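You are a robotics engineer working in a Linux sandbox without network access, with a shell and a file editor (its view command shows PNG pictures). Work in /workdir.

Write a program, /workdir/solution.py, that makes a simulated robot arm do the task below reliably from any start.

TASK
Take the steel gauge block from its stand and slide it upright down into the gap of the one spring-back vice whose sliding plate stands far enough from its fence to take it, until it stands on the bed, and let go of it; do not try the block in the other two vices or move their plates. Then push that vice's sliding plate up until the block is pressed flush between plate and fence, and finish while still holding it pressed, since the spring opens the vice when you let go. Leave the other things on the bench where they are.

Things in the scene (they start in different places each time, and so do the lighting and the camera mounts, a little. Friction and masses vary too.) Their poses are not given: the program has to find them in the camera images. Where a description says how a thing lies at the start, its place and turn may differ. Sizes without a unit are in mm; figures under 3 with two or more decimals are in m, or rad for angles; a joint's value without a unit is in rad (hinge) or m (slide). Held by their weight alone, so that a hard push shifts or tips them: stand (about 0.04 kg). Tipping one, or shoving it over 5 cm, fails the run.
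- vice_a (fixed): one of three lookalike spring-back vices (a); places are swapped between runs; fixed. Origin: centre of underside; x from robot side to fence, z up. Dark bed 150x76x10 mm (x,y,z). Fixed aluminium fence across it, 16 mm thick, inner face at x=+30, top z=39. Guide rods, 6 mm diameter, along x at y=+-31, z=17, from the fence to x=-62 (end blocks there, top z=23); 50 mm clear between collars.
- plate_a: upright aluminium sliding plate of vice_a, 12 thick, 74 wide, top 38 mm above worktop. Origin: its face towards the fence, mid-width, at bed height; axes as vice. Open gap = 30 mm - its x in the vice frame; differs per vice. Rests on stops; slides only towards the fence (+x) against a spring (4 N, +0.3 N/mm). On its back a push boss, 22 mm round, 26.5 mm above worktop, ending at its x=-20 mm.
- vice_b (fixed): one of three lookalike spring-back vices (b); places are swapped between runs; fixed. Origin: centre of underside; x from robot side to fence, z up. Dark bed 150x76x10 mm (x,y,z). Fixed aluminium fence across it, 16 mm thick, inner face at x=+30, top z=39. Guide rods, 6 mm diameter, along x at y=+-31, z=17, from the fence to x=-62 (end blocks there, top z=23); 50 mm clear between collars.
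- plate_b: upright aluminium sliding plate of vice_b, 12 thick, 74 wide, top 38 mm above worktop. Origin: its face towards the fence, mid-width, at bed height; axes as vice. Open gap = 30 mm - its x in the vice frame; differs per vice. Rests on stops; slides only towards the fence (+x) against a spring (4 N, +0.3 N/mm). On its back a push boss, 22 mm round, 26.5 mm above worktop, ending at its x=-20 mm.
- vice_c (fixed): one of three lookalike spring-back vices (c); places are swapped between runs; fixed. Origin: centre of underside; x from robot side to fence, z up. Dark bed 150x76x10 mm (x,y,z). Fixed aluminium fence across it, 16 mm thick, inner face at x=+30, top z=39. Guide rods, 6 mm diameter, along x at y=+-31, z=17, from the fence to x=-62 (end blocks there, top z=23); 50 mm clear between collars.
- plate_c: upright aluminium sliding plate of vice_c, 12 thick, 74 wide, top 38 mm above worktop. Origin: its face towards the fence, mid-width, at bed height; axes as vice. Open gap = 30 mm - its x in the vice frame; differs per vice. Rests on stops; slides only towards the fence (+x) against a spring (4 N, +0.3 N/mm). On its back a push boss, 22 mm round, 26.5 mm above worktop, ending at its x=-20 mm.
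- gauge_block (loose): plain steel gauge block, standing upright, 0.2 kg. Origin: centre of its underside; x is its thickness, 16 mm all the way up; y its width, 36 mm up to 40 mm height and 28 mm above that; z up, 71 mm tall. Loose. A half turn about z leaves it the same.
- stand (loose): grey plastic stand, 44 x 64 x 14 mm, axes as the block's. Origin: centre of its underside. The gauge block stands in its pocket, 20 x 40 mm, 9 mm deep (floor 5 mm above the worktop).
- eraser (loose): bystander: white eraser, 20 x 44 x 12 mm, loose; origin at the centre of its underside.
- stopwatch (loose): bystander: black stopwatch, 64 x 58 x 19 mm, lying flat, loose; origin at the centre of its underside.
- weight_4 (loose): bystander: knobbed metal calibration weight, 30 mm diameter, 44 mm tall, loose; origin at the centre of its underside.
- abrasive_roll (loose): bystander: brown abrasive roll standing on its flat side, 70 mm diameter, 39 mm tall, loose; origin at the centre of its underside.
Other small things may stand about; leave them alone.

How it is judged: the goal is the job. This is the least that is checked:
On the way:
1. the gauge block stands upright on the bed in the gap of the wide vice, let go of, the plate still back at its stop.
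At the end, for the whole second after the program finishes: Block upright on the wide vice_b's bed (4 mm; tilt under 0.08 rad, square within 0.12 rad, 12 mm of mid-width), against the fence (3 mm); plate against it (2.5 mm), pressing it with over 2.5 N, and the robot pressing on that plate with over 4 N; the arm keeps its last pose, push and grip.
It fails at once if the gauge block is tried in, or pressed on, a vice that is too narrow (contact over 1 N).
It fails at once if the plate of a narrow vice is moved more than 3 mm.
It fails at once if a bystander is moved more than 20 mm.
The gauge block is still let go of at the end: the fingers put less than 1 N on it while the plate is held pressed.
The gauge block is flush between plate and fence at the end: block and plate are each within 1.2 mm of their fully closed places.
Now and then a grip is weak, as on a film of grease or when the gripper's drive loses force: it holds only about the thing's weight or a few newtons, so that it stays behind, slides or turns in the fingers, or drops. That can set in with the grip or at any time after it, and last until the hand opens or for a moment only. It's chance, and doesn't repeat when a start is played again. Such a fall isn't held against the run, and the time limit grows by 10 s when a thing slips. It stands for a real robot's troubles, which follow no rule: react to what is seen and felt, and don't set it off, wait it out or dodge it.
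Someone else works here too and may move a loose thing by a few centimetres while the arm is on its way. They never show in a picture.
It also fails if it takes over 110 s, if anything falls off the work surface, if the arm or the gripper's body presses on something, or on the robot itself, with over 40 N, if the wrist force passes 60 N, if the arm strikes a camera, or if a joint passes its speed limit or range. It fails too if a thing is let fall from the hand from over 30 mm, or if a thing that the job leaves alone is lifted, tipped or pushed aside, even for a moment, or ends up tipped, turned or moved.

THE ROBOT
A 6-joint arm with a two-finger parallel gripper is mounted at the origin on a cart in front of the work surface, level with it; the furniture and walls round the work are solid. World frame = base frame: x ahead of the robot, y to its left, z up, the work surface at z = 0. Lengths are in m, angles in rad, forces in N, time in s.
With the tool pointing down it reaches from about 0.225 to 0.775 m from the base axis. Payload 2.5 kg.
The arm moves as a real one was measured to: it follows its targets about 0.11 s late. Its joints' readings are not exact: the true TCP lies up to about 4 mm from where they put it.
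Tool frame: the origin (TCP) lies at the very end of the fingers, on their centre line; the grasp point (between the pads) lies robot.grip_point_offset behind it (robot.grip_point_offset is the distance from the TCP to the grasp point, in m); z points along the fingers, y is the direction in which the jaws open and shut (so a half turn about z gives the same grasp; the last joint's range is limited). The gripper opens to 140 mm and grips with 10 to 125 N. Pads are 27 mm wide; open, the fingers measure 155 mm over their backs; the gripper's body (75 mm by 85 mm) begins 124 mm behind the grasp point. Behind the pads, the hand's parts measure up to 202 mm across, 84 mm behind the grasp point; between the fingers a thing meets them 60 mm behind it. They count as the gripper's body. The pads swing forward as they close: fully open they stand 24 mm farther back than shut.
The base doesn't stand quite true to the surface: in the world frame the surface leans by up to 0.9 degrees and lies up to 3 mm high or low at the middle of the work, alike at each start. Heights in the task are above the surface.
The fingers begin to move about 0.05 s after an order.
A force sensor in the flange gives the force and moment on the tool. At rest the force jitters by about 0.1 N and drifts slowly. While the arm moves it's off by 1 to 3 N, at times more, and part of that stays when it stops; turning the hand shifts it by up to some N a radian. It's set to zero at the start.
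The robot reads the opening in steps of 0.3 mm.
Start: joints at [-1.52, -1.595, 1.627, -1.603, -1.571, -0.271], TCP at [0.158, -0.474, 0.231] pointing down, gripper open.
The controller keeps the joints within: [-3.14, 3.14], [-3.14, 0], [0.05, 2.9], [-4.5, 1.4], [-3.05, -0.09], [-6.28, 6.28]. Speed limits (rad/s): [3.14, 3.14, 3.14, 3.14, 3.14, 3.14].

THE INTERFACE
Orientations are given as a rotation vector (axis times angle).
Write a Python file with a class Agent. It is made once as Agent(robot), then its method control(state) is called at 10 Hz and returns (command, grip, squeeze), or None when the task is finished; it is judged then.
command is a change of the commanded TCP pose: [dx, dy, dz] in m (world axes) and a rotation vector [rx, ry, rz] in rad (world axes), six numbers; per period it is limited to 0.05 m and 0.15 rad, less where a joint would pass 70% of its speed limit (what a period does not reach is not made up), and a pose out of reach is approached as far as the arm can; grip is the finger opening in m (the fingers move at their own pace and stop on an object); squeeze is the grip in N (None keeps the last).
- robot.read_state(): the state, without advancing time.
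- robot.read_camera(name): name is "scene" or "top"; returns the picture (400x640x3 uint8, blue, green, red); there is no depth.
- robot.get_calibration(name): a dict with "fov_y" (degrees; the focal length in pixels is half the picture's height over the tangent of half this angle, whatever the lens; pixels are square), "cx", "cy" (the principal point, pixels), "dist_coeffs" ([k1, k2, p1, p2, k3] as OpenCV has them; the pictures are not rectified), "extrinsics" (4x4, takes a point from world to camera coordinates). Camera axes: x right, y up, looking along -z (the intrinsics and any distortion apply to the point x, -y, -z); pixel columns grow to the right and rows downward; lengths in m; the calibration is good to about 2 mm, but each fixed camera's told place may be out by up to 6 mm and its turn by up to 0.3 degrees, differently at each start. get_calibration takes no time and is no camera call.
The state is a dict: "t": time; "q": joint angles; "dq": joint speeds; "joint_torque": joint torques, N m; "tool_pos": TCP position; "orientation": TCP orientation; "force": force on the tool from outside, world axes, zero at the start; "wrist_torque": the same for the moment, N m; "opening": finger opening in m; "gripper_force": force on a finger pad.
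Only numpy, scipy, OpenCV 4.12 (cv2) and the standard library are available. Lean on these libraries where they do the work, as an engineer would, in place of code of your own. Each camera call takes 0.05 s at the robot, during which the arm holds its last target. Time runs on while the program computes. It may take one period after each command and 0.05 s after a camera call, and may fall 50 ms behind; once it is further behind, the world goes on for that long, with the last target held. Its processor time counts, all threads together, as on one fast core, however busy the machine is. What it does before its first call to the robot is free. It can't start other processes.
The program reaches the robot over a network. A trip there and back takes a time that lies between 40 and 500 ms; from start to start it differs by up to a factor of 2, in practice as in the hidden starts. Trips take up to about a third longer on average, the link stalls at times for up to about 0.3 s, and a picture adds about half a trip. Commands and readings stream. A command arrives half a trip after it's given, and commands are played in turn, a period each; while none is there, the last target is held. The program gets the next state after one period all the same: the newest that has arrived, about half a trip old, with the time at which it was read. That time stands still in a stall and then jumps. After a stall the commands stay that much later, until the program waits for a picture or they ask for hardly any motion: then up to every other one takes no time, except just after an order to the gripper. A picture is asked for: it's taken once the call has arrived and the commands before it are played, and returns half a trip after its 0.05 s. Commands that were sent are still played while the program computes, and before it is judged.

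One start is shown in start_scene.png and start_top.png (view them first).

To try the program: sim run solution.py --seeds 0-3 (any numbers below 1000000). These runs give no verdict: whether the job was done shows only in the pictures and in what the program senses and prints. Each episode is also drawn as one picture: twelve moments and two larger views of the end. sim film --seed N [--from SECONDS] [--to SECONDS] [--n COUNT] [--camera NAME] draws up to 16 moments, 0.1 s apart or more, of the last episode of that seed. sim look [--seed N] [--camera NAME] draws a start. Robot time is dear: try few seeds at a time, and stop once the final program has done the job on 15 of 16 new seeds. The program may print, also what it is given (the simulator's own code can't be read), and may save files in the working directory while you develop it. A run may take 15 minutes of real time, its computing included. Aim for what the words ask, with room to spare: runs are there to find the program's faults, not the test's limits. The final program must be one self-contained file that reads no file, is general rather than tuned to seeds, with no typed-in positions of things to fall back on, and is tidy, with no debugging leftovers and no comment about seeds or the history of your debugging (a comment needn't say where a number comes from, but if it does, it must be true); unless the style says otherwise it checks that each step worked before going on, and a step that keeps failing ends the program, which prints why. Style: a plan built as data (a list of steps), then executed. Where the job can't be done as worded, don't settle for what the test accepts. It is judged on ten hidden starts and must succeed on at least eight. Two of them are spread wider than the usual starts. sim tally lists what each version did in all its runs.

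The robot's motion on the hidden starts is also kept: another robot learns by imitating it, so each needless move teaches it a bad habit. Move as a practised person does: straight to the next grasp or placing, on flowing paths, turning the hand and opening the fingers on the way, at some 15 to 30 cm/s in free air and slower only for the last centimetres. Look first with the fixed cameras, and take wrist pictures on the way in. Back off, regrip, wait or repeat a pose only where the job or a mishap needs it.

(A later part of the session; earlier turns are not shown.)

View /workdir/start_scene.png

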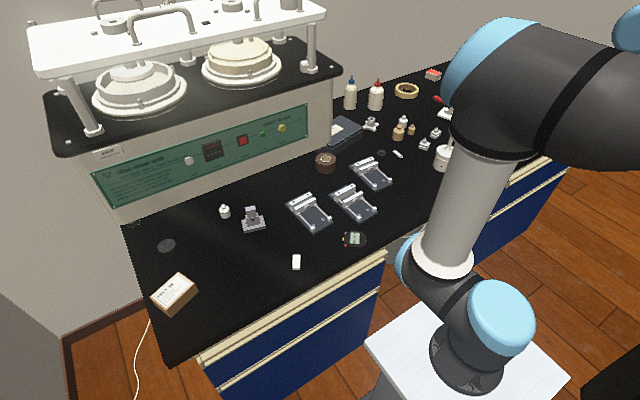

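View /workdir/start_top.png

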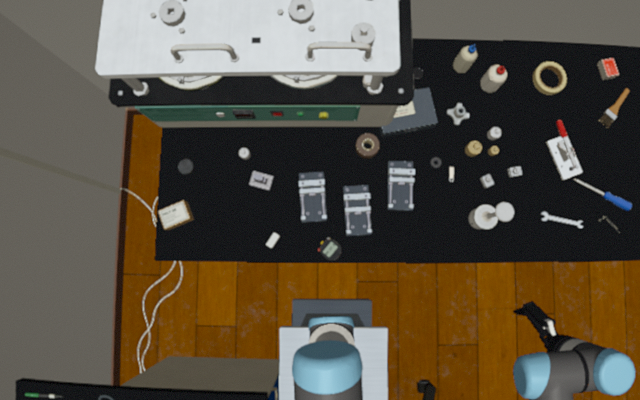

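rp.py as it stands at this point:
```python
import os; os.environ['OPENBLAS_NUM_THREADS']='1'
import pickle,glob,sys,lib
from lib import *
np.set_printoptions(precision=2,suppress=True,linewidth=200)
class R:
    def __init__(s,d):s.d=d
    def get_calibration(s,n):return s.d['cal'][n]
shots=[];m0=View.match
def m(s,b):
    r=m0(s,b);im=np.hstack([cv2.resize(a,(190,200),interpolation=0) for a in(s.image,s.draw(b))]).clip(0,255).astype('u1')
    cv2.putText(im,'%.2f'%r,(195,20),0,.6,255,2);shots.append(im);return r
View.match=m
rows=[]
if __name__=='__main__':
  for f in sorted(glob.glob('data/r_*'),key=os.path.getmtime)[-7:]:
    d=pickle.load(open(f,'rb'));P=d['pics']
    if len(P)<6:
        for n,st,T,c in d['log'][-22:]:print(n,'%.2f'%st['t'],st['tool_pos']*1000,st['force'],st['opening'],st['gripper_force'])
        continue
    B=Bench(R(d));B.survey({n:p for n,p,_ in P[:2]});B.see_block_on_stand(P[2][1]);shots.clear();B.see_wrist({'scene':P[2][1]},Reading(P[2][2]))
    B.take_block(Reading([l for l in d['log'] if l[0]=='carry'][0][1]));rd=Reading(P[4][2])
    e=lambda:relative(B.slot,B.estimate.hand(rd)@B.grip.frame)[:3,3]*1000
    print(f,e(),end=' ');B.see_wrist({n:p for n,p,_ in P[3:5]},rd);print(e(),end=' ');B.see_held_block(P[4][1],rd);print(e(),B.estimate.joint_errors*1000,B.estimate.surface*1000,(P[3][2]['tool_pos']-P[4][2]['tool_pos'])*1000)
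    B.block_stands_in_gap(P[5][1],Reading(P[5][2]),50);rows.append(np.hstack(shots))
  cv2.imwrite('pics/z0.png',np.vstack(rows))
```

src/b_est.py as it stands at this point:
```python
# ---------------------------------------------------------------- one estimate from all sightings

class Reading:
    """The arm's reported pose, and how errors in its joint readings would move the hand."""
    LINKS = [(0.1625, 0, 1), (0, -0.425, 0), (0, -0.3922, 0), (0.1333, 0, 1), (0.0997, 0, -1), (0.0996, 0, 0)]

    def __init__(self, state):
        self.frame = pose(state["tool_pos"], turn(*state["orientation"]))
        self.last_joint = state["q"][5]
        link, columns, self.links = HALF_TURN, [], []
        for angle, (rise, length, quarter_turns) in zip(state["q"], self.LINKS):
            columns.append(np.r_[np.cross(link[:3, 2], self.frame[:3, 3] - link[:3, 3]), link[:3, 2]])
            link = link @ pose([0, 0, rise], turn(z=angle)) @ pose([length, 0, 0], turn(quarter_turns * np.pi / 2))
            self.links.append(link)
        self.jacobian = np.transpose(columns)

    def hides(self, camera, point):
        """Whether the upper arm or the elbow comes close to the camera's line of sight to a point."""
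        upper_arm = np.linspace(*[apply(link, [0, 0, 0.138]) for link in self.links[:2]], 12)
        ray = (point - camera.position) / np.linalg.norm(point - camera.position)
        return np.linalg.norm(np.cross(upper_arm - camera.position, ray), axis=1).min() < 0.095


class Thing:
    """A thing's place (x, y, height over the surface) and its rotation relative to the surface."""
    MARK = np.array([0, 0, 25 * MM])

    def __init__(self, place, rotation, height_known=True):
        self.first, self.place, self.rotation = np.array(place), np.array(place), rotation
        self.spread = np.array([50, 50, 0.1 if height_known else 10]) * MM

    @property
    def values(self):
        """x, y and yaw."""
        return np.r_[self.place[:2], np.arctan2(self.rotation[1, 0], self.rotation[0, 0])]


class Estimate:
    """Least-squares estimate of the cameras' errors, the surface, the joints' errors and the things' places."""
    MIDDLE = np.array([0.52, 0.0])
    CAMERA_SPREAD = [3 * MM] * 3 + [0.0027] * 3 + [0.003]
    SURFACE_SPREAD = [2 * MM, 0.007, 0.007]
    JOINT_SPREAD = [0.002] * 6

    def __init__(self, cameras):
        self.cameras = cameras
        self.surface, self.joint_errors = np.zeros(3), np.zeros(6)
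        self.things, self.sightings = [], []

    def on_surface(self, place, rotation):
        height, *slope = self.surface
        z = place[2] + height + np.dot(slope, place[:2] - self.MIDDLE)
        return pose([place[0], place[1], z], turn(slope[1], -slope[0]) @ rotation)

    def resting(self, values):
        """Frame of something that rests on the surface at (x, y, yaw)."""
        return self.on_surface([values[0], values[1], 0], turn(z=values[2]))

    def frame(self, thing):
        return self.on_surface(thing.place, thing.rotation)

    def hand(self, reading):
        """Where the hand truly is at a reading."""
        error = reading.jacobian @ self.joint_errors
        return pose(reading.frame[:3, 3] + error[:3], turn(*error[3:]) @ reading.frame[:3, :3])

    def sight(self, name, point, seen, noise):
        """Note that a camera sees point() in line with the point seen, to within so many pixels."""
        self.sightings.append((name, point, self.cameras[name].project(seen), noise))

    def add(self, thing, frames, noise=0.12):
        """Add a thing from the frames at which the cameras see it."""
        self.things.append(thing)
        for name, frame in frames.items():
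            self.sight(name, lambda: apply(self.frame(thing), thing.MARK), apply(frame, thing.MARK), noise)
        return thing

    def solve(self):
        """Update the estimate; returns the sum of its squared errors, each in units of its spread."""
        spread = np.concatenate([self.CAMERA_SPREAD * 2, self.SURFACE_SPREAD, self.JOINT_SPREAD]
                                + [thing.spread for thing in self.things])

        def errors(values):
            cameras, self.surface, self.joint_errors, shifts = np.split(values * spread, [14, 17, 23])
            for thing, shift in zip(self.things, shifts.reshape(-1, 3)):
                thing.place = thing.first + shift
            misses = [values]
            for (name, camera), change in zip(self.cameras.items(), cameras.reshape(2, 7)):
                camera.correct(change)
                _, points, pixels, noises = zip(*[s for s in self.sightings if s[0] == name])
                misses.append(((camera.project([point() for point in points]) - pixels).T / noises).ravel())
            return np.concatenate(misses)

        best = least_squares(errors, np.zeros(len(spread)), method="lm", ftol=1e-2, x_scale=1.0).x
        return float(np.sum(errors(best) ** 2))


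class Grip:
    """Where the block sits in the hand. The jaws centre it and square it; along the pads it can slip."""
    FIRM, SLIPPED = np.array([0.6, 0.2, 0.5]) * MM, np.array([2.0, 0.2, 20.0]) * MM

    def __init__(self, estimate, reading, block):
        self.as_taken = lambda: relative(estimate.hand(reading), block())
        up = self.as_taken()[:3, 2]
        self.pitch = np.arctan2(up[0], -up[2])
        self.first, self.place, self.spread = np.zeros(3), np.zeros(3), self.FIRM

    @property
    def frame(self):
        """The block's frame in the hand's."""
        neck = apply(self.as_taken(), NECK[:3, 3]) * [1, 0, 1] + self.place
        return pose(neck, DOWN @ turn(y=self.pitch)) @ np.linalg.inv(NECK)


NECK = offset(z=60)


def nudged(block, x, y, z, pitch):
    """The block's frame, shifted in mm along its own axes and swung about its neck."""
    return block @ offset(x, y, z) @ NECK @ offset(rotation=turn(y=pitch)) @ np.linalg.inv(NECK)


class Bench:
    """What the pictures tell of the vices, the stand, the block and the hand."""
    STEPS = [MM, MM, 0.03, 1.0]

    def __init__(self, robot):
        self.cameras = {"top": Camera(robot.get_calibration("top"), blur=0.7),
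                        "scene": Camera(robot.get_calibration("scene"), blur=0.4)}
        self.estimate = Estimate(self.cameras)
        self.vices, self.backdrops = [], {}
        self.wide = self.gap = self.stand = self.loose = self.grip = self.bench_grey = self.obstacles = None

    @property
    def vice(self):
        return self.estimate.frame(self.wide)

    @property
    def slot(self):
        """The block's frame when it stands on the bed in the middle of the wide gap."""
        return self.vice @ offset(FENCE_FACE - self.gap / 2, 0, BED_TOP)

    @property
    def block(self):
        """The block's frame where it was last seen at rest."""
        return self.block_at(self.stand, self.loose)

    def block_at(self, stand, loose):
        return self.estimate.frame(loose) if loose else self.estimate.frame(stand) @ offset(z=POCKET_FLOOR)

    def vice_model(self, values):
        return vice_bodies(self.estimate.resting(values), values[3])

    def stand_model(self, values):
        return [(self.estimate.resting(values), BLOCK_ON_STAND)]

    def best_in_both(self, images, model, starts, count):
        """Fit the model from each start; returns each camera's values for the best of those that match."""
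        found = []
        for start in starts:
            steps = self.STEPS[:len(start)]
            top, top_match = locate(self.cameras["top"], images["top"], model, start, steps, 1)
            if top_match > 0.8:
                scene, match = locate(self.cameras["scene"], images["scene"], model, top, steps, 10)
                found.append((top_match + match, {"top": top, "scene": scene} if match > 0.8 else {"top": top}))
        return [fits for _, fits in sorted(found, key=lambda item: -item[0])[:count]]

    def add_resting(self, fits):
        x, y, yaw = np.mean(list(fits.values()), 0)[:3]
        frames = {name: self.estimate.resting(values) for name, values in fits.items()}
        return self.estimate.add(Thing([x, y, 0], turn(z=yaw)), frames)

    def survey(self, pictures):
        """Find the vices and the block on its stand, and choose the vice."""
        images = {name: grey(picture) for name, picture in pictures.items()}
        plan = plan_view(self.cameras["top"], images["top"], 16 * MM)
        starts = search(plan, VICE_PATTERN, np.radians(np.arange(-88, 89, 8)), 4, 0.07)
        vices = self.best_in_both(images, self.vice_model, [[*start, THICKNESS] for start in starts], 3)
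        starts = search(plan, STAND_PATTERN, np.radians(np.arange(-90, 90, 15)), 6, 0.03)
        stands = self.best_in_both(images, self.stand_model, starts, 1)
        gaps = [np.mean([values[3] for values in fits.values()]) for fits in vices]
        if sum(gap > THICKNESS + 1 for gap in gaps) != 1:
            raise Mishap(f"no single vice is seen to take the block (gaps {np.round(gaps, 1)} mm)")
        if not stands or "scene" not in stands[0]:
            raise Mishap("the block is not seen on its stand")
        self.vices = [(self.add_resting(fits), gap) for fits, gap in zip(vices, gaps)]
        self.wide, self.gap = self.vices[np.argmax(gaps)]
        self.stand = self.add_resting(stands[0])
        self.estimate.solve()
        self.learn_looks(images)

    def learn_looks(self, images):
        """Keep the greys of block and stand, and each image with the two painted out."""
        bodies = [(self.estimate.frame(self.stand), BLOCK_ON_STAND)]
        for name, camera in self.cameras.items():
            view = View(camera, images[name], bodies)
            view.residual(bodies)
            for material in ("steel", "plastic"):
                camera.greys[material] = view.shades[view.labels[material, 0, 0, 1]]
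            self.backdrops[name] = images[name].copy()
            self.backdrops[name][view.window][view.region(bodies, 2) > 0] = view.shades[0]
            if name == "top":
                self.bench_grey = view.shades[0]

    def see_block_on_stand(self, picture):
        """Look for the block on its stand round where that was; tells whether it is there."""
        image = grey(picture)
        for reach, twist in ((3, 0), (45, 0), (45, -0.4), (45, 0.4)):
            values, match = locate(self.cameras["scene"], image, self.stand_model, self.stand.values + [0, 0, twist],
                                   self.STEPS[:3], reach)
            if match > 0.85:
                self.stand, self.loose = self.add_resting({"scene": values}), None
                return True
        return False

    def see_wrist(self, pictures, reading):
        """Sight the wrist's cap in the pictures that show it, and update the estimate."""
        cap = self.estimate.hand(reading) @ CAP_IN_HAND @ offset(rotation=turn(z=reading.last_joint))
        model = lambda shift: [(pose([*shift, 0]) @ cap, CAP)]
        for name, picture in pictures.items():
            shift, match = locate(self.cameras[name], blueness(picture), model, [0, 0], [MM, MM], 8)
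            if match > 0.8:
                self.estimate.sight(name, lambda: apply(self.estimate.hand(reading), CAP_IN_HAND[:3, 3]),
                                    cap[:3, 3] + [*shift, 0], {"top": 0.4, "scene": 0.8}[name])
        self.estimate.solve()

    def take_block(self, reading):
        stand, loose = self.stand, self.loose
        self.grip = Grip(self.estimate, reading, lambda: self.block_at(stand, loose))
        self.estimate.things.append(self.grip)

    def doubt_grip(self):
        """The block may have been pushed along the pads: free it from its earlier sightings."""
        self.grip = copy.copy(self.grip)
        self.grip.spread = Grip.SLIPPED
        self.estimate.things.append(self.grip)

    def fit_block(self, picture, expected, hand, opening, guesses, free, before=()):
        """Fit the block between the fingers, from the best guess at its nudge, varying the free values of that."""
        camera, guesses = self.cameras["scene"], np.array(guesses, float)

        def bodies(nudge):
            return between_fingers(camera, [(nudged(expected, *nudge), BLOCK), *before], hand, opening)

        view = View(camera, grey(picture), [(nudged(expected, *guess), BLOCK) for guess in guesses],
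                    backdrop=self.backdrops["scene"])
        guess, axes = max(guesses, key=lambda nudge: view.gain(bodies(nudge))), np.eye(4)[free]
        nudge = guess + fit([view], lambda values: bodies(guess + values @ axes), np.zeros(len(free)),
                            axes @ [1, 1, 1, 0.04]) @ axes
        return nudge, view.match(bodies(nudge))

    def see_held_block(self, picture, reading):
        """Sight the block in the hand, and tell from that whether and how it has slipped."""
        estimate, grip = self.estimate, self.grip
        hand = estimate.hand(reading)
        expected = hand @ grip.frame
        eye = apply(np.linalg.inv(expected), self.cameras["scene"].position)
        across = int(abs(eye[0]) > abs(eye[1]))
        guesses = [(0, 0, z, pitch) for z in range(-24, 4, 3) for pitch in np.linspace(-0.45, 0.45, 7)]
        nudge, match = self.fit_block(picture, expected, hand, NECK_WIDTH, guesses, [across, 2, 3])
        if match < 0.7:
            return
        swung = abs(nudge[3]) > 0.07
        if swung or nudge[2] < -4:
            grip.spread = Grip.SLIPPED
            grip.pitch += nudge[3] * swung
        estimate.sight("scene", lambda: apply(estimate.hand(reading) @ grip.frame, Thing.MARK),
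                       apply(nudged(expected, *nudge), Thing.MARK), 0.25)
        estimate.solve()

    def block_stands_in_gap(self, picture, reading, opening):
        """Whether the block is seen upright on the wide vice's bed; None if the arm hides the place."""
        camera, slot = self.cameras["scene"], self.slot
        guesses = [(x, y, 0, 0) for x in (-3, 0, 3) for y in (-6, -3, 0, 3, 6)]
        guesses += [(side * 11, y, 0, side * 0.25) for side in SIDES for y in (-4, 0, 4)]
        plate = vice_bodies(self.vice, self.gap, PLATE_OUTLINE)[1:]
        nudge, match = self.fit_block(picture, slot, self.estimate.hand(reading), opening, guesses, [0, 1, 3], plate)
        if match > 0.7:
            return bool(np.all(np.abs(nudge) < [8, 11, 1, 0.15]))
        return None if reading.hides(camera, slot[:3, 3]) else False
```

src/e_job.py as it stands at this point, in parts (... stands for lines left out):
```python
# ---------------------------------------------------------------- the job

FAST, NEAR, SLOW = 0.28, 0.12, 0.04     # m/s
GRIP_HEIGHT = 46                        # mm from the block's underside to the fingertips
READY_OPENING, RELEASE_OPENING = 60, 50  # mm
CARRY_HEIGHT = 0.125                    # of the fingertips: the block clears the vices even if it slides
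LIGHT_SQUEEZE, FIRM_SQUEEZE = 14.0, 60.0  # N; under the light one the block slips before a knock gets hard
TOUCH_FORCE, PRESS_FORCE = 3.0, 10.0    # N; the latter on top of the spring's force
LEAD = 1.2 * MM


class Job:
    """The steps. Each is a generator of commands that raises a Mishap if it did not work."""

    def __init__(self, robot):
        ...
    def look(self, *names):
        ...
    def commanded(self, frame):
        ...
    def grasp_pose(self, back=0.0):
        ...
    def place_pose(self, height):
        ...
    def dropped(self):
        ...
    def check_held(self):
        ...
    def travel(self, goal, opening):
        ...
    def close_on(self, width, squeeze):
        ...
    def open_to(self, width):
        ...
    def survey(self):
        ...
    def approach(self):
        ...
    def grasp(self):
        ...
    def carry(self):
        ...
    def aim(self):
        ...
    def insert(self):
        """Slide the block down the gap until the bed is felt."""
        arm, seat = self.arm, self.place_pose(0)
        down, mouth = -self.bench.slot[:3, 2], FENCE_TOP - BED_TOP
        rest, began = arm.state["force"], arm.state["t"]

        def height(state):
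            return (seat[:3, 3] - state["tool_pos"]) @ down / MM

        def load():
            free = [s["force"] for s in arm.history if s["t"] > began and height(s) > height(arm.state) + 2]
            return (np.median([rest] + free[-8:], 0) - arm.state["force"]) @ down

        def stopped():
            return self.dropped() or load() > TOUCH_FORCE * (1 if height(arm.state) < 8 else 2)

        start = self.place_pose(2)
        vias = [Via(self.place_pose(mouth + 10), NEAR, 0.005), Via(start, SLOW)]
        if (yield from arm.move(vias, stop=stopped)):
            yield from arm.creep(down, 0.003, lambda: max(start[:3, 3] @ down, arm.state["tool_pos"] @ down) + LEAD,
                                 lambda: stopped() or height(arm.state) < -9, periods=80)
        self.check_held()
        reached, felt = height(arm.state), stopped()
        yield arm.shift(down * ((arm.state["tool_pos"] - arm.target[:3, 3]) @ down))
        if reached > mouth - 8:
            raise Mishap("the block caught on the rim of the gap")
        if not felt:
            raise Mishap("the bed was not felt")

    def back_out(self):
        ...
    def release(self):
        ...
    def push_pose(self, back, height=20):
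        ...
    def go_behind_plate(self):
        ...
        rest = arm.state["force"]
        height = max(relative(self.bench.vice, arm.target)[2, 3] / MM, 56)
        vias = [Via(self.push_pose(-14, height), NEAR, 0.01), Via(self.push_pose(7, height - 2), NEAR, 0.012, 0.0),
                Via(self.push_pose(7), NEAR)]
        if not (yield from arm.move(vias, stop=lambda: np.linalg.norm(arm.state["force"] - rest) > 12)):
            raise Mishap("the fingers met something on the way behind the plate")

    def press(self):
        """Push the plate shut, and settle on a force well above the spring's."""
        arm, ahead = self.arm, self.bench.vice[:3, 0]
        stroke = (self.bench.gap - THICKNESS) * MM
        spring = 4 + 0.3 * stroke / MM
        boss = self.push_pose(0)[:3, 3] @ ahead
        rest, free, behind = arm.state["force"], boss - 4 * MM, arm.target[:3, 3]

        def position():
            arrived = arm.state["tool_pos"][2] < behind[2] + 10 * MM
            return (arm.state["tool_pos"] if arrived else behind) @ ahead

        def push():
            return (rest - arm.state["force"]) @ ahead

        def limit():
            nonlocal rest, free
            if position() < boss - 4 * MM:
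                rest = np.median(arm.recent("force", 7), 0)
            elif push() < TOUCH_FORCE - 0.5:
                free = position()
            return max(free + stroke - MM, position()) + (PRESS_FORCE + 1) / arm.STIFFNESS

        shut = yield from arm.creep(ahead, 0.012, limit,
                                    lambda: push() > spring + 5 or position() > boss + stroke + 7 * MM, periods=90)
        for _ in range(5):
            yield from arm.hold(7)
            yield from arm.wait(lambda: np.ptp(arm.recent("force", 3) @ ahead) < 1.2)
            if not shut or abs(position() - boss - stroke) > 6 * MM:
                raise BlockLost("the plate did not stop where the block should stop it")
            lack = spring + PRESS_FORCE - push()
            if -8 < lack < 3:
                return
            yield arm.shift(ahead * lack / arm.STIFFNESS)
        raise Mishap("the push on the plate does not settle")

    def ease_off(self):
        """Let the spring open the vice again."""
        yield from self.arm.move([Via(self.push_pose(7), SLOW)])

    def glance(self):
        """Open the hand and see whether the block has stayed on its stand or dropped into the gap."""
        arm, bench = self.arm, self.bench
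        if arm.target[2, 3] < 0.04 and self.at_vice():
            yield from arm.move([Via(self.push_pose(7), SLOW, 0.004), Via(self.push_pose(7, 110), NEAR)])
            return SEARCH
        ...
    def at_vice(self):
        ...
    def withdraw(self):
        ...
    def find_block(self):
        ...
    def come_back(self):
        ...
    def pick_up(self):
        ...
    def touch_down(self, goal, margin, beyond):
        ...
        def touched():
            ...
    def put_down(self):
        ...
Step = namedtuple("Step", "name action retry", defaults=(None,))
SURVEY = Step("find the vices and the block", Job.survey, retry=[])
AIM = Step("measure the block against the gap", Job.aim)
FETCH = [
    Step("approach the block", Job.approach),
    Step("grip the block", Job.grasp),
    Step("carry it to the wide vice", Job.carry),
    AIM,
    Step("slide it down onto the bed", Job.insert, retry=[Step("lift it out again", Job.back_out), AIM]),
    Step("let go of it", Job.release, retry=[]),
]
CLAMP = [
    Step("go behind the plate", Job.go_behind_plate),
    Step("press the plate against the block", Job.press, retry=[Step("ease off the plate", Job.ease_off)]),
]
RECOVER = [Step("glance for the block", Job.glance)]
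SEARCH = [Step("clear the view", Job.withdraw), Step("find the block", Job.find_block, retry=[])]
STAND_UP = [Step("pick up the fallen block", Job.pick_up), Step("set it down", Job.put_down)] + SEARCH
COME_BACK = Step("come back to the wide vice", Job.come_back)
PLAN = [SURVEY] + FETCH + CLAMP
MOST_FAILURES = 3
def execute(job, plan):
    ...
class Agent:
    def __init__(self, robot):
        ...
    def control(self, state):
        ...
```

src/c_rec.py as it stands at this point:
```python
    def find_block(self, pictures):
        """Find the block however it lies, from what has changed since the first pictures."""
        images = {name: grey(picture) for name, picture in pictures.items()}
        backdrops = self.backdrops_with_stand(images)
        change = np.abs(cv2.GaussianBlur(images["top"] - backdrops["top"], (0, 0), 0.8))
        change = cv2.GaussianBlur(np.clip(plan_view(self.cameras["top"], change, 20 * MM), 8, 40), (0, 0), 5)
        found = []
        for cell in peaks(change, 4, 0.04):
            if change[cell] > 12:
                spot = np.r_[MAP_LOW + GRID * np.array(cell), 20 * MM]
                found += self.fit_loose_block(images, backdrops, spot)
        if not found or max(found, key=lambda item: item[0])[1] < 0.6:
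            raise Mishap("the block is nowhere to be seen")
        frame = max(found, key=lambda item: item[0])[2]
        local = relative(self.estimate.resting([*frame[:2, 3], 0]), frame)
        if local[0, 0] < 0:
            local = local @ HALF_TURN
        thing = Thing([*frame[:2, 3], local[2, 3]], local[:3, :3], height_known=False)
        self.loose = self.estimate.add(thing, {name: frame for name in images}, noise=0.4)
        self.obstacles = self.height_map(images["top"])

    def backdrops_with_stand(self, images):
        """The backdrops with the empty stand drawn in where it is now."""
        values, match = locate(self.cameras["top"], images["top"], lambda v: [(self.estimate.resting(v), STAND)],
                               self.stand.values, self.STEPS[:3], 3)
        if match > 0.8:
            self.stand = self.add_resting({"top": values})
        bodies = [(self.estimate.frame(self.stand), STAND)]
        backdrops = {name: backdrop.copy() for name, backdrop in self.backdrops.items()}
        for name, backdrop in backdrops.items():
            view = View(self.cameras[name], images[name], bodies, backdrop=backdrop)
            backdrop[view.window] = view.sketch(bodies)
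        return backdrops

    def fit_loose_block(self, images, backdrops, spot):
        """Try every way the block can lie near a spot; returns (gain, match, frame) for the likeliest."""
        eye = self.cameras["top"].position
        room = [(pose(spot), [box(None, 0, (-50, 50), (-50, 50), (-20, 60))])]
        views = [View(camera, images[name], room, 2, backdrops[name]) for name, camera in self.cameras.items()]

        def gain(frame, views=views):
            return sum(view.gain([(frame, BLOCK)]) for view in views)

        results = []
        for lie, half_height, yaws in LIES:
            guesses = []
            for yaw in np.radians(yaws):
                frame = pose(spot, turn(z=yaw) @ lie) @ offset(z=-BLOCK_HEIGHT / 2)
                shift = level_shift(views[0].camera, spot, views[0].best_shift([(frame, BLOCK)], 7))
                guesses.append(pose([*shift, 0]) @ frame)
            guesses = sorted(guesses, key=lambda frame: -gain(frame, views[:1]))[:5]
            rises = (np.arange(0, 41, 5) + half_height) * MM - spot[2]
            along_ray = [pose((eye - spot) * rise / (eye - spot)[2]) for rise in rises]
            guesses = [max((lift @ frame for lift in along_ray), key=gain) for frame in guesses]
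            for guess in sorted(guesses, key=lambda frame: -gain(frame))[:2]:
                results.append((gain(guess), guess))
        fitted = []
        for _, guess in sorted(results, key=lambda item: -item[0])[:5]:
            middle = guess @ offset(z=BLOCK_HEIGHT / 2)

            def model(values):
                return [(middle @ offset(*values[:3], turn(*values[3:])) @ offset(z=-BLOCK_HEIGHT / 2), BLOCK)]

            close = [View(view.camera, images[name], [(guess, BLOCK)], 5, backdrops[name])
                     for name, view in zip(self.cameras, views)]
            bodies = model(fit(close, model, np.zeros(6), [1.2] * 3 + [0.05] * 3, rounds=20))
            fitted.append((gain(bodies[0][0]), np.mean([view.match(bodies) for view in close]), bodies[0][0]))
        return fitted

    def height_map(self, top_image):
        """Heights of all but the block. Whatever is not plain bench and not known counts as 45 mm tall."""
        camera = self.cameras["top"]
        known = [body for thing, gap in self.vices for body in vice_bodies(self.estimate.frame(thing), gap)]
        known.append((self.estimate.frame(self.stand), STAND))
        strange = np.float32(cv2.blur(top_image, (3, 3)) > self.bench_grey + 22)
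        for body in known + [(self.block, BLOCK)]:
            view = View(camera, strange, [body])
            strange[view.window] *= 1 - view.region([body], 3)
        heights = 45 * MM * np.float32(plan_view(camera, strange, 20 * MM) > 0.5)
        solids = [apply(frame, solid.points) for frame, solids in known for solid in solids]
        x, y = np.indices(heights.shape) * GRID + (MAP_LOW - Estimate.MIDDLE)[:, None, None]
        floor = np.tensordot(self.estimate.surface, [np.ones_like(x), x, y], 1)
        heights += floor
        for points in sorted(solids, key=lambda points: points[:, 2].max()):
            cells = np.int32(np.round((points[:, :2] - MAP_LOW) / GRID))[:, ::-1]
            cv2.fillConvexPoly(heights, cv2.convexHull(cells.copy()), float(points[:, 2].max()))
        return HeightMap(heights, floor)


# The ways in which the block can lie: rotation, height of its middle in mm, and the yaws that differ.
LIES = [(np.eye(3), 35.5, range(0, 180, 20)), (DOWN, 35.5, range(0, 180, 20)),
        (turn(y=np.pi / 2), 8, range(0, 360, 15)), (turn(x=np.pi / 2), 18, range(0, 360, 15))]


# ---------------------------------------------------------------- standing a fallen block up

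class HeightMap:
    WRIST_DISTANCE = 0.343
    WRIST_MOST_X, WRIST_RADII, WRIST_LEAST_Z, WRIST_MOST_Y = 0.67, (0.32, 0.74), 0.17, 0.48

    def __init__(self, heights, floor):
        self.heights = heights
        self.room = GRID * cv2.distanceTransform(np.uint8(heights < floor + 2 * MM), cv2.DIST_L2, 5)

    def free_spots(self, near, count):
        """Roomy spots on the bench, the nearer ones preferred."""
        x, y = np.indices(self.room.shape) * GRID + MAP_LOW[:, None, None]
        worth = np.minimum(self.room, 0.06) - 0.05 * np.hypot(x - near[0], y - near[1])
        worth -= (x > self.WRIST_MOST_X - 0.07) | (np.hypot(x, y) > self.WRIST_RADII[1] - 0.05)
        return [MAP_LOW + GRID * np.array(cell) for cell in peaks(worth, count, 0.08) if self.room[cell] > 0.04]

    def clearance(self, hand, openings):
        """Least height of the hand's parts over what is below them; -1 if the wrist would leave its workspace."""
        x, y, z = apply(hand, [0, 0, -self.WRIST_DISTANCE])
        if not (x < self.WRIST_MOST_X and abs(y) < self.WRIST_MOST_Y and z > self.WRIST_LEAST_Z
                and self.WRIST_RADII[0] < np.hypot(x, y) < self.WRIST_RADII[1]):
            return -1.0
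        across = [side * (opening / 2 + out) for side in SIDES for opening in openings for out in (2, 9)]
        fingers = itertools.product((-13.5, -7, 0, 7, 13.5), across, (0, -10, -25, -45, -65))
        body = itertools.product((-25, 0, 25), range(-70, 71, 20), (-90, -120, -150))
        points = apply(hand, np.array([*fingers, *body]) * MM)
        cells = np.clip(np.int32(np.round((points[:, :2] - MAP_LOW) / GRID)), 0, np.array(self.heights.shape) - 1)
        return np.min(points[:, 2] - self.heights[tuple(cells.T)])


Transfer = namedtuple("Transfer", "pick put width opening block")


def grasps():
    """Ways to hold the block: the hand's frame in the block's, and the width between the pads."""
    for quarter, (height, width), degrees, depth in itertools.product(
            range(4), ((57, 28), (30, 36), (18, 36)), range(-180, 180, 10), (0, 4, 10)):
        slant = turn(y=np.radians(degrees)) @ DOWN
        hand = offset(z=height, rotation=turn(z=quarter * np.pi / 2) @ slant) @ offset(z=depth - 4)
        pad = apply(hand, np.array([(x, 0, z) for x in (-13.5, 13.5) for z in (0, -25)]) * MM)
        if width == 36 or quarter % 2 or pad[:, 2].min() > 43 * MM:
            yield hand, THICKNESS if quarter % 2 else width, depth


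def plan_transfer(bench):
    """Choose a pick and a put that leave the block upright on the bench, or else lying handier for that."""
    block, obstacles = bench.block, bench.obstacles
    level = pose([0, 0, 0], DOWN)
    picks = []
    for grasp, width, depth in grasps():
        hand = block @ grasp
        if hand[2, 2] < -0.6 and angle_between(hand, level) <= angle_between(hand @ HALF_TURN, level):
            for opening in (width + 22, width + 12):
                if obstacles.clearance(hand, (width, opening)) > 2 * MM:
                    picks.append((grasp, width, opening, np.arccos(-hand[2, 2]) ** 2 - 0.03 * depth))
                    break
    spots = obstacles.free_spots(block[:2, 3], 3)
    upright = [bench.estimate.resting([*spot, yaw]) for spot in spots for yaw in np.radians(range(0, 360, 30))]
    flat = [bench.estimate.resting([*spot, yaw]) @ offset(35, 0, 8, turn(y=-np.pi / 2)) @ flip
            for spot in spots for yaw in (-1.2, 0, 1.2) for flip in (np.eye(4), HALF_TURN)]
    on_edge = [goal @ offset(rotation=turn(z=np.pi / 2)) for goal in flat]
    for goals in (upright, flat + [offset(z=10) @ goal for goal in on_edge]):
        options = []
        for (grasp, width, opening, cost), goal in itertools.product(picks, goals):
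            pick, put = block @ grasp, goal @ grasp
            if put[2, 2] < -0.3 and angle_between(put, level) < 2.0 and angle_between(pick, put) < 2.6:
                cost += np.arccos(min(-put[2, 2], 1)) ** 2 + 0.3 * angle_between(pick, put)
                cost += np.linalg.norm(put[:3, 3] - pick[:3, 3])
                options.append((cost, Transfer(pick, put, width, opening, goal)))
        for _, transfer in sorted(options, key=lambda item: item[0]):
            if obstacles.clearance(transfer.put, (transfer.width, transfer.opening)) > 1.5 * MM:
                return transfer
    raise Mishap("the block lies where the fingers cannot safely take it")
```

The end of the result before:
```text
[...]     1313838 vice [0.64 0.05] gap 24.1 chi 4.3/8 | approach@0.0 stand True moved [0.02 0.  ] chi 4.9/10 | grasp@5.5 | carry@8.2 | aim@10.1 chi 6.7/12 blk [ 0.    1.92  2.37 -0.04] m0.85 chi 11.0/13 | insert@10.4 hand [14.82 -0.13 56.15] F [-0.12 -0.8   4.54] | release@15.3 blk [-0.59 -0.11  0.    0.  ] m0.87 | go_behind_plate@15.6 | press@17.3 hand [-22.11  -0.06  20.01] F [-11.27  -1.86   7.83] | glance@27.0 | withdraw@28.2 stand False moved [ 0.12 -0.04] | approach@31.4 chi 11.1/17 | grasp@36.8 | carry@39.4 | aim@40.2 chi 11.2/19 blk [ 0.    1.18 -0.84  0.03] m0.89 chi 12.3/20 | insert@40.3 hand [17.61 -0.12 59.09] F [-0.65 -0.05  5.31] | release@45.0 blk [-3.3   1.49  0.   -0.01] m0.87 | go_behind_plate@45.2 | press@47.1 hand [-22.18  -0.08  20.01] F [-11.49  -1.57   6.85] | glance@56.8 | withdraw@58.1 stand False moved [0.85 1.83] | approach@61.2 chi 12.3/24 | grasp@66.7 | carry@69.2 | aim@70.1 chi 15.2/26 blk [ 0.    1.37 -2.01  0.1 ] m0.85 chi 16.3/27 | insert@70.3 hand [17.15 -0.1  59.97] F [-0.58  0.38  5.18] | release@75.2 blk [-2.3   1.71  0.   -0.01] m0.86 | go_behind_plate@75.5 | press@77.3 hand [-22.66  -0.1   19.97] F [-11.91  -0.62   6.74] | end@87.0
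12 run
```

```bash
cd /workdir; cat src/*.py > lib.py; cat > glob_fit.py <<'E'
from rp import *
View.match=m0
runs=[]
for f in sorted(glob.glob('data/r_*')):
    d=pickle.load(open(f,'rb'));P=d['pics'];L=d['log'];names=[l[0] for l in L]
    if 'release' not in names or 'glance' in names[:names.index('release')]:continue
    B=Bench(R(d));B.survey({n:p for n,p,_ in P[:2]});B.see_block_on_stand(P[2][1]);B.see_wrist({'scene':P[2][1]},Reading(P[2][2]))
    B.take_block(Reading(L[names.index('carry')][1]));rd=Reading(P[4][2])
    B.see_wrist({n:p for n,p,_ in P[3:5]},rd);B.see_held_block(P[4][1],rd)
    bed=Reading(L[names.index('release')][1]);i=names.index('press');j=i
    while names[j]=='press':j+=1
    runs.append((B,bed,Reading(L[j][1]) if j-i>15 else None))
print(len(runs))
C0=lib.CAP_IN_HAND.copy()
def touch(B,bed,pr):
    E=B.estimate
    return np.array([relative(B.slot,E.hand(bed)@B.grip.frame)[2,3]*1000+.2,relative(B.vice,E.hand(pr))[0,3]*1000+19.2 if pr else 0])
print(np.array([touch(*r) for r in runs]).T)
# linearise each run: shared = joints6, plane3, cap3(tool z, world x,y), intrinsics 2x4 ; own = 12 cam + joints 6 + things
def res(r,sh,own):
    B=r[0];E=B.estimate
    E.joint_errors=(sh[:6]+own[12:18])*1e-3;E.surface=sh[6:9]*1e-3;lib.CAP_IN_HAND[:3,3]=C0[:3,3]+sh[9:12]*1e-3
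    for t,s in zip(E.things,own[18:].reshape(-1,3)):t.place=t.first+s*t.spread
    o=[]
    for k,(n,c) in enumerate(B.cameras.items()):
        if not hasattr(c,'c0'):c.c0=c.centre.copy();c.k0=c.distortion[0]
        I=sh[12+4*k:16+4*k];c.correct(np.r_[own[6*k:6*k+6]*E.CAMERA_SPREAD[:6],I[0]*1e-3]);c.centre=c.c0+I[1:3];c.distortion[0]=c.k0+I[3]*1e-3
        o+=[(c.project(p())-px)/nz for nm,p,px,nz in E.sightings if nm==n]
    return np.r_[np.ravel(o),touch(*r)/.4]
lin=[]
for r in runs:
    n=18+3*len(r[0].estimate.things);z=np.zeros(20);zo=np.zeros(n);r0=res(r,z,zo)
    lin.append((r0,np.array([(res(r,e*.01,zo)-r0)*100 for e in np.eye(20)]).T,np.array([(res(r,z,e*.01)-r0)*100 for e in np.eye(n)]).T))
for sj,oj,si in[(5,.1,1),(5,.5,1),(5,1,1),(5,2,1),(.01,2,1),(.01,4,1),(5,.5,.01),(5,2,.01)]:
    ps=np.r_[[sj]*6,3,10,10,.3,.3,3,np.array([5,2,2,10]*2)*si];H=np.diag(1/ps**2);g=np.zeros(20);c=0;ld=0;N=0
    for r0,A,Bm in lin:
        po=np.ones(Bm.shape[1]);po[12:18]=oj;S=np.eye(len(r0))+(Bm*po**2)@Bm.T;W=np.linalg.inv(S);H+=A.T@W@A;g+=A.T@W@r0;c+=r0@W@r0;ld+=np.linalg.slogdet(S)[1];N+=len(r0)-10
    x=-np.linalg.solve(H,g);chi=c+g@x
    print(sj,oj,si,'chi %.0f/%d -2logL %.0f'%(chi,N,chi+ld+np.linalg.slogdet(H*ps*ps[:,None])[1]),'\n  ',x,'\n  ',np.sqrt(np.diag(np.linalg.inv(H))))
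d=pickle.load(open('data/r_1317592.pkl','rb'));e=pickle.load(open('data/r_1316272.pkl','rb'))
cv2.imwrite('pics/z0.png',np.vstack([np.hstack([d['pics'][i][1] for i in(1,2)]),np.hstack([cv2.resize(e['pics'][i][1][110:210,240:400],None,fx=4,fy=4,interpolation=2) for i in(6,7)])]))
E
python3 glob_fit.py
```

View /workdir/pics/z0.png

```text
12
[[ 2.2  -0.43  1.96  1.92  1.16  1.2   0.53 -0.78 -1.18 -0.14  1.6   0.26]
 [-1.64  0.   -2.63 -5.15 -3.65  0.    0.    0.   -5.2  -2.91 -4.49 -4.12]]
5 0.1 1 chi 94/212 -2logL 1740 
   [ 2.91 -8.38  3.61 -8.1   0.58 -0.11 -0.83 -0.65  5.53 -0.    0.02  3.63  0.11  0.23  0.75 -4.68 -0.87  0.34  0.62 -0.83] 
   [1.24 1.99 3.14 3.68 1.13 5.   2.06 2.04 0.52 0.28 0.29 1.57 1.99 0.5  0.59 9.07 2.04 0.46 0.52 5.62]
5 0.5 1 chi 93/212 -2logL 1741 
   [ 2.9  -8.36  3.6  -8.07  0.59 -0.11 -0.83 -0.67  5.53 -0.    0.01  3.63  0.1   0.24  0.75 -4.72 -0.91  0.34  0.61 -0.74] 
   [1.25 1.99 3.15 3.68 1.14 5.   2.06 2.05 0.52 0.28 0.29 1.57 1.99 0.51 0.59 9.08 2.05 0.46 0.52 5.63]
5 1 1 chi 92/212 -2logL 1744 
   [ 2.9  -8.32  3.57 -7.98  0.61 -0.1  -0.84 -0.72  5.52 -0.01  0.01  3.63  0.05  0.25  0.74 -4.79 -1.02  0.35  0.61 -0.51] 
   [1.28 2.02 3.16 3.69 1.17 5.   2.06 2.05 0.52 0.28 0.29 1.57 2.   0.51 0.6  9.09 2.07 0.47 0.52 5.67]
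5 2 1 chi 89/212 -2logL 1753 
   [ 2.91 -8.18  3.46 -7.74  0.66 -0.07 -0.86 -0.8   5.5  -0.03 -0.01  3.62 -0.07  0.3   0.72 -4.92 -1.27  0.38  0.59 -0.03] 
   [1.38 2.08 3.22 3.72 1.27 5.   2.08 2.07 0.52 0.28 0.29 1.57 2.02 0.51 0.6  9.15 2.12 0.47 0.52 5.76]
0.01 2 1 chi 156/212 -2logL 1811 
   [ 0.   -0.   -0.   -0.    0.   -0.   -2.03 -3.84  5.14 -0.76 -0.11  3.99 -0.34  0.34 -0.29 -9.24 -0.96 -0.52  0.75  4.97] 
   [0.01 0.01 0.01 0.01 0.01 0.01 1.85 1.91 0.51 0.26 0.25 1.26 1.89 0.46 0.47 9.12 2.   0.38 0.51 5.62]
0.01 4 1 chi 121/212 -2logL 1807 
   [ 0.   -0.   -0.   -0.    0.   -0.   -1.89 -2.54  5.26 -0.42 -0.12  4.32 -0.77  0.43  0.38 -7.89 -1.54  0.03  0.71  2.73] 
   [0.01 0.01 0.01 0.01 0.01 0.01 1.89 1.96 0.52 0.27 0.26 1.3  1.92 0.49 0.5  9.21 2.1  0.42 0.52 5.77]
5 0.5 0.01 chi 98/212 -2logL 1729 
   [ 2.31 -8.33  5.17 -8.91  0.03 -0.13 -1.76 -1.24  5.58 -0.05 -0.02  3.47  0.    0.    0.   -0.   -0.    0.    0.   -0.  ] 
   [1.03 1.84 2.63 3.57 1.06 5.   1.41 2.   0.51 0.28 0.28 1.33 0.05 0.02 0.02 0.1  0.05 0.02 0.02 0.1 ]
5 2 0.01 chi 94/212 -2logL 1741 
   [ 2.25 -8.21  5.02 -8.6   0.07 -0.09 -1.79 -1.32  5.56 -0.08 -0.04  3.51  0.    0.    0.   -0.   -0.    0.    0.    0.  ] 
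   [1.17 1.92 2.68 3.6  1.2  5.   1.42 2.01 0.52 0.28 0.29 1.34 0.05 0.02 0.02 0.1  0.05 0.02 0.02 0.1 ]
```

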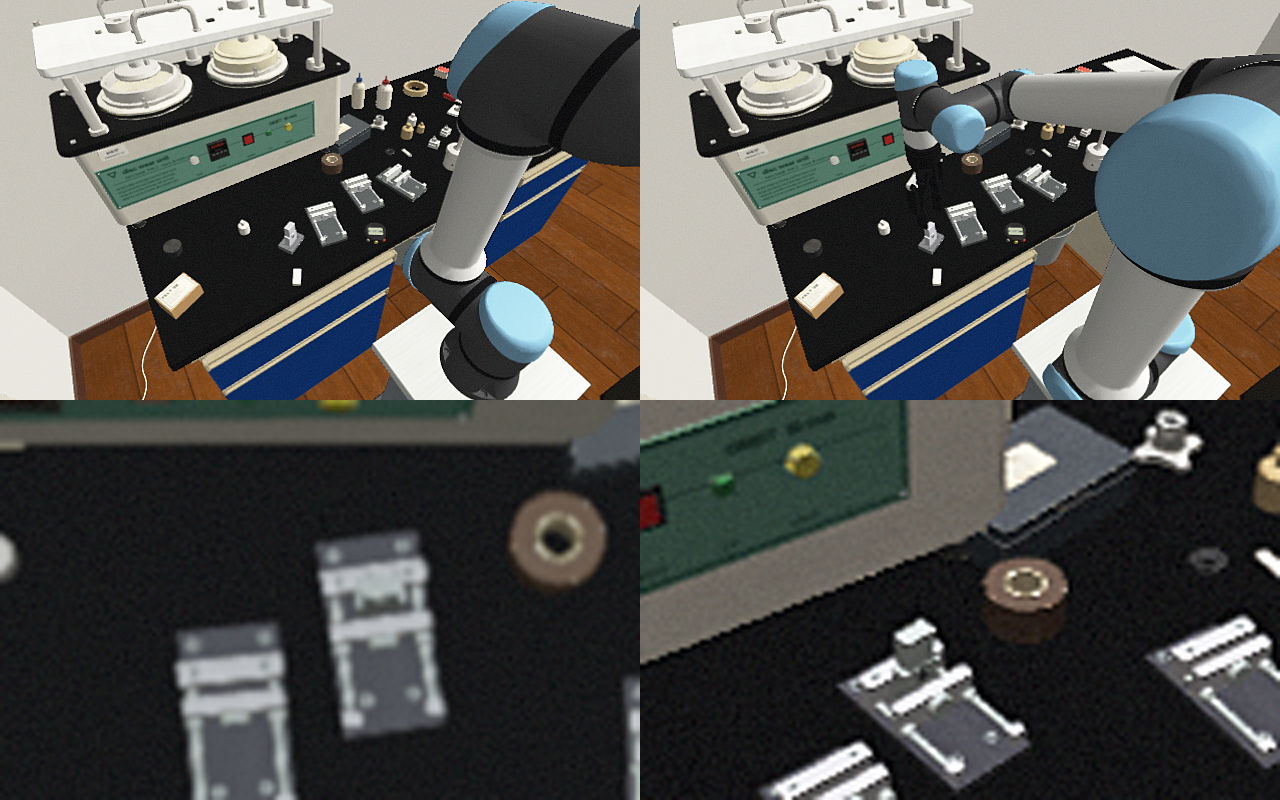

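```bash
cd /workdir; cat > ed.py <<'E'
def sub(p,*pairs):
    p='/workdir/src/'+p;s=open(p).read()
    for a,b in pairs:
        if isinstance(a,tuple):
            i=s.index(a[0]);j=s.index(a[1],i);s=s[:i]+b+s[j:]
        else:
            assert a in s,a
            s=s.replace(a,b)
    open(p,'w').write(s)
E
python3 - <<'E'
from ed import sub
sub('a_vision.py',("z=-400.5","z=-397"))
sub('b_est.py',('''    SURFACE_SPREAD = [2 * MM, 0.007, 0.007]
    JOINT_SPREAD = [0.002] * 6
''','''    # Starting values from a calibration of this arm and bench: height and slopes, then joint offsets.
    SURFACE, SURFACE_SPREAD = np.array([-1.8 * MM, -0.0012, 0.0056]), [1.5 * MM, 0.004, 0.003]
    JOINTS, JOINT_SPREAD = np.array([0.0023, -0.0083, 0.0052, -0.0089, 0, 0]), [0.002] * 6
'''),("= np.zeros(3), np.zeros(6)","= self.SURFACE, self.JOINTS"),
('''            cameras, self.surface, self.joint_errors, shifts = np.split(values * spread, [14, 17, 23])
''','''            cameras, surface, joints, shifts = np.split(values * spread, [14, 17, 23])
            self.surface, self.joint_errors = self.SURFACE + surface, self.JOINTS + joints
'''),
('''            if match > 0.85:
                self.stand, self.loose''','''            if match > 0.7 and self.shows_block(image, self.estimate.resting(values)):
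                self.stand, self.loose'''),
('''    def see_wrist(''','''    def shows_block(self, image, stand):
        """Whether the scene image looks more like the stand with the block in it than without."""
        view = View(self.cameras["scene"], image, [(stand, BLOCK_ON_STAND)], backdrop=self.backdrops["scene"])
        return view.gain([(stand, BLOCK_ON_STAND)]) > max(1.1 * view.gain([(stand, STAND)]), 0)

    def see_wrist('''),
("if match > 0.8 else","if match > 0.75 else"),
)
sub('e_job.py',(("    def press(self)","    def ease_off"),'''    def press(self):
        """Push the plate shut, and settle on a force well above the spring's."""
        arm, ahead = self.arm, self.bench.vice[:3, 0]
        stroke = (self.bench.gap - THICKNESS) * MM
        spring = 4 + 0.3 * stroke / MM
        boss = self.push_pose(0)[:3, 3] @ ahead
        rest, free, behind = arm.state["force"], boss - 5 * MM, arm.target[:3, 3]

        def position():
            arrived = arm.state["tool_pos"][2] < behind[2] + 10 * MM
            return (arm.state["tool_pos"] if arrived else behind) @ ahead

        def push():
            return (rest - arm.state["force"]) @ ahead

        def limit():
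            """Until the boss is felt, the plate's whole stroke still lies ahead."""
            nonlocal rest, free
            if position() < boss - 5 * MM:
                rest = np.median(arm.recent("force", 7), 0)
            elif push() < TOUCH_FORCE:
                free = min(position(), boss)
            return max(free + stroke - MM, position()) + PRESS_LEAD

        def stopped():
            return push() > spring + 5 or position() > boss + stroke + 7 * MM

        if not (yield from arm.creep(ahead, 0.015, limit, stopped, periods=120)):
            raise Mishap("the plate was not felt to shut")
        for _ in range(5):
            yield from arm.hold(7)
            yield from arm.wait(lambda: np.ptp(arm.recent("force", 3) @ ahead) < 1.2)
            if abs(position() - boss - stroke) > 6 * MM:
                raise BlockLost("the plate did not stop where the block should stop it")
            lack = spring + PRESS_FORCE - push()
            if -10 < lack < 3:
                return
            yield arm.shift(ahead * lack / arm.STIFFNESS)
        raise Mishap("the push on the plate does not settle")

'''),("LEAD = 1.2 * MM","LEAD, PRESS_LEAD = 1.2 * MM, 1.6 * MM"),("GRIP_HEIGHT = 46 ","GRIP_HEIGHT = 49 "),
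(("        start = self.place_pose(2)","        if (yield"),'''        # The rim is passed so slowly that, if the block catches, it only slides in the fingers until that is felt.
        start = self.place_pose(1.5)
        vias = [Via(self.place_pose(mouth + 10), NEAR, 0.005), Via(self.place_pose(mouth + 1), SLOW),
                Via(self.place_pose(mouth - 11), 0.013), Via(start, 0.03)]
'''),("back=45","back=42"),("back=32","back=30"))
sub('c_rec.py',('''            return sum(view.gain([(frame, BLOCK)]) for view in views)''','''            return sum(view.gain(self.among_vices(frame)) for view in views)'''),
(("        fitted = []","    def height_map"),'''        fitted = []
        for _, guess in sorted(results, key=lambda item: -item[0])[:5]:
            close = [View(camera, images[name], [(guess, BLOCK)], 5, backdrops[name])
                     for name, camera in self.cameras.items()]
            frame = self.refine(close, guess, np.eye(6))
            level = self.levelled(frame)
            if level is not None:
                frame = self.refine(close, level, np.eye(6)[[0, 1, 5]])
            fitted.append((gain(frame), np.mean([view.match(self.among_vices(frame)) for view in close]), frame))
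        return fitted

    def among_vices(self, block):
        """The block as a body, followed by the plate that hides part of it, if there is one."""
        bodies = [(block, BLOCK)]
        for thing, gap in self.vices:
            if np.hypot(*(thing.place - block[:3, 3])[:2]) < 0.06:
                plate = vice_bodies(self.estimate.frame(thing), gap, PLATE_OUTLINE)[1]
                if relative(plate[0], block)[0, 3] > 0:
                    bodies.append(plate)
        return bodies

    def refine(self, views, block, axes):
        """Fit the block's frame along the given axes of (shift, rotation about its middle), in world directions."""
        middle = apply(block, [0, 0, BLOCK_HEIGHT / 2 * MM])

        def frame(values):
            change = values @ axes
            return pose(middle + change[:3], turn(*change[3:])) @ pose(-middle) @ block

        steps = axes @ ([1.2 * MM] * 3 + [0.05] * 3)
        return frame(fit(views, lambda values: self.among_vices(frame(values)), 0 * steps, steps, rounds=20))

    def levelled(self, block):
        """The block's frame laid truly flat on the bench or the wide vice's bed, if it nearly is so; else None."""
        surface = self.estimate.resting([*block[:2, 3], 0])
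        middle = relative(surface, block) @ offset(z=BLOCK_HEIGHT / 2)
        up = middle[:3, :3] @ np.round(middle[2, :3])
        if np.abs(middle[2, :3]).max() < np.cos(0.15):
            return None
        level = pose(middle[:3, 3], turn(*np.cross(up, [0, 0, 1])) @ middle[:3, :3]) @ offset(z=-BLOCK_HEIGHT / 2)
        lowest = min(apply(level, solid.points)[:, 2].min() for solid in BLOCK) / MM
        support = BED_TOP if np.linalg.norm(block[:3, 3] - self.slot[:3, 3]) < 0.02 else 0
        return surface @ offset(z=support - lowest) @ level if abs(lowest - support) < 4 else None

'''))
E
cat src/*.py > lib.py; cat > t3.py <<'E'
from rp import *
View.match=m0
l0=lib.locate
for f in sorted(glob.glob('data/r_*')):
    d=pickle.load(open(f,'rb'));P=d['pics']
    B=Bench(R(d));B.survey({n:p for n,p,_ in P[:2]});o=[]
    for i in(1,2,4):
        if i>=len(P):continue
        im=grey(P[i][1]);v,m=locate(B.cameras['scene'],im,B.stand_model,B.stand.values,B.STEPS[:3],3);F=B.estimate.resting(v)
        V=View(B.cameras['scene'],im,[(F,BLOCK_ON_STAND)],backdrop=B.backdrops['scene']);o+=[m,V.gain([(F,BLOCK_ON_STAND)])/V.gain([(F,STAND)])]
    print(f,np.array(o),B.see_block_on_stand(P[i if i<len(P) else 2][1]))
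E
python3 t3.py; cat src/*.py dev.py > e.py; sim run e.py --seeds 18-21 | grep -v drawn | sed 's/peaks.*limit)://'
```

```text
data/r_1275206.pkl [0.94 1.55 0.94 1.64 0.69 0.35] False
data/r_1278848.pkl [0.94 2.   0.94 2.17 0.66 0.48] False
data/r_1279903.pkl [0.93 1.85 0.93 2.01 0.61 0.48] False
data/r_1290782.pkl [0.94 2.11 0.94 2.3  0.67 0.44] False
data/r_1290802.pkl [0.92 1.65 0.93 1.66 0.67 0.53] False
data/r_1300220.pkl [0.93 2.15 0.93 2.11 0.68 0.36] False
data/r_1306786.pkl [0.95 2.21 0.95 2.64 0.69 0.52] False
data/r_1309982.pkl [0.94 2.02 0.94 2.25 0.63 0.47] False
data/r_1313384.pkl [0.94 1.89 0.94 1.89 0.66 0.41] False
data/r_1313838.pkl [0.93 2.01 0.93 2.22 0.63 0.48] False
data/r_1314546.pkl [0.95 1.82 0.95 1.97] True
data/r_1316272.pkl [0.93 2.04 0.93 2.26 0.68 0.4 ] False
data/r_1317592.pkl [0.95 1.36 0.82 1.2  0.46 0.63] False
data/r_1319541.pkl [0.92 1.64 0.92 1.64 0.68 0.48] False
seed 18: ran (24.03 s, 0.64 s of it while the program computed)
   {'wrist_N': 19.35, 'joint_speed': 0.28}
  printed:
    Done: the block is held pressed between plate and fence.
    1303541 vice [ 0.5  -0.27] gap 24.0 chi 2.7/8 | approach@0.0 stand True moved [-0.05 -0.04] chi 3.5/10 | grasp@5.2 | carry@7.8 | aim@10.5 chi 7.1/12 blk [-1.64  0.   -5.41 -0.01] m0.91 chi 7.4/13 | insert@10.7 hand [18.09  0.18 65.13] F [-1.99  1.17  7.82] | release@15.9 blk [-1.6   1.08  0.   -0.01] m0.92 | go_behind_plate@16.2 | press@18.0 hand [-19.45   0.24  20.24] F [-16.42   2.63  10.69] | end@22.2
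seed 19: ran (22.76 s, 0.72 s of it while the program computed)
   {'wrist_N': 19.94, 'joint_speed': 0.32}
  printed:
    Done: the block is held pressed between plate and fence.
    1308187 vice [ 0.58 -0.22] gap 24.0 chi 2.6/8 | approach@0.0 stand True moved [0.06 0.07] chi 4.0/10 | grasp@5.2 | carry@7.6 | aim@10.5 chi 5.3/11 blk [ 0.    0.14  1.18 -0.04] m0.93 chi 6.2/12 | insert@10.7 hand [15.6   0.19 59.84] F [-1.31  1.18  5.83] | release@15.6 blk [-0.91 -0.24  0.   -0.01] m0.93 | go_behind_plate@15.8 | press@17.5 hand [-18.86   0.12  20.32] F [-16.15   2.63  11.26] | end@21.0
seed 20: ran (22.83 s, 0.7 s of it while the program computed)
   {'wrist_N': 18.7, 'joint_speed': 0.25}
  printed:
    Done: the block is held pressed between plate and fence.
    1317592 vice [ 0.5  -0.24] gap 24.5 chi 1.0/8 | approach@0.0 stand True moved [0.06 0.  ] chi 7.1/10 | grasp@5.1 | carry@7.6 | aim@9.9 chi 8.3/12 blk [0.33 0.   1.12 0.01] m0.93 chi 8.7/13 | insert@10.1 hand [17.79  0.29 59.25] F [-1.    0.97  7.22] | release@14.9 blk [-0.53  0.05  0.   -0.  ] m0.94 | go_behind_plate@15.2 | press@17.0 hand [-18.84   0.18  20.24] F [-16.18   4.15   9.91] | end@21.0
seed 21: ran (30.45 s, 0.74 s of it while the program computed)
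   {'wrist_N': 21.06, 'joint_speed': 0.27}
  printed:
    Mishap at 'carry it to the wide vice': the block has slipped from the fingers.
    Done: the block is held pressed between plate and fence.
    1313838 vice [0.63 0.05] gap 24.2 chi 3.2/8 | approach@0.0 stand True moved [ 0.03 -0.02] chi 5.2/10 | grasp@5.5 | carry@8.3 | glance@9.6 stand True moved [0.13 0.15] | approach@9.9 stand True moved [0.13 0.17] chi 5.5/13 | grasp@11.9 | carry@14.5 | aim@16.4 chi 5.6/15 blk [ 0.    1.06  0.51 -0.04] m0.95 chi 7.0/16 | insert@16.6 hand [16.6  -0.08 58.72] F [-0.93 -0.29  8.43] | release@22.1 blk [-1.55 -0.03  0.    0.01] m0.91 | go_behind_plate@22.4 | press@24.3 hand [-17.98   0.02  20.44] F [-17.93  -2.47  11.49] | end@28.6
4 run
```

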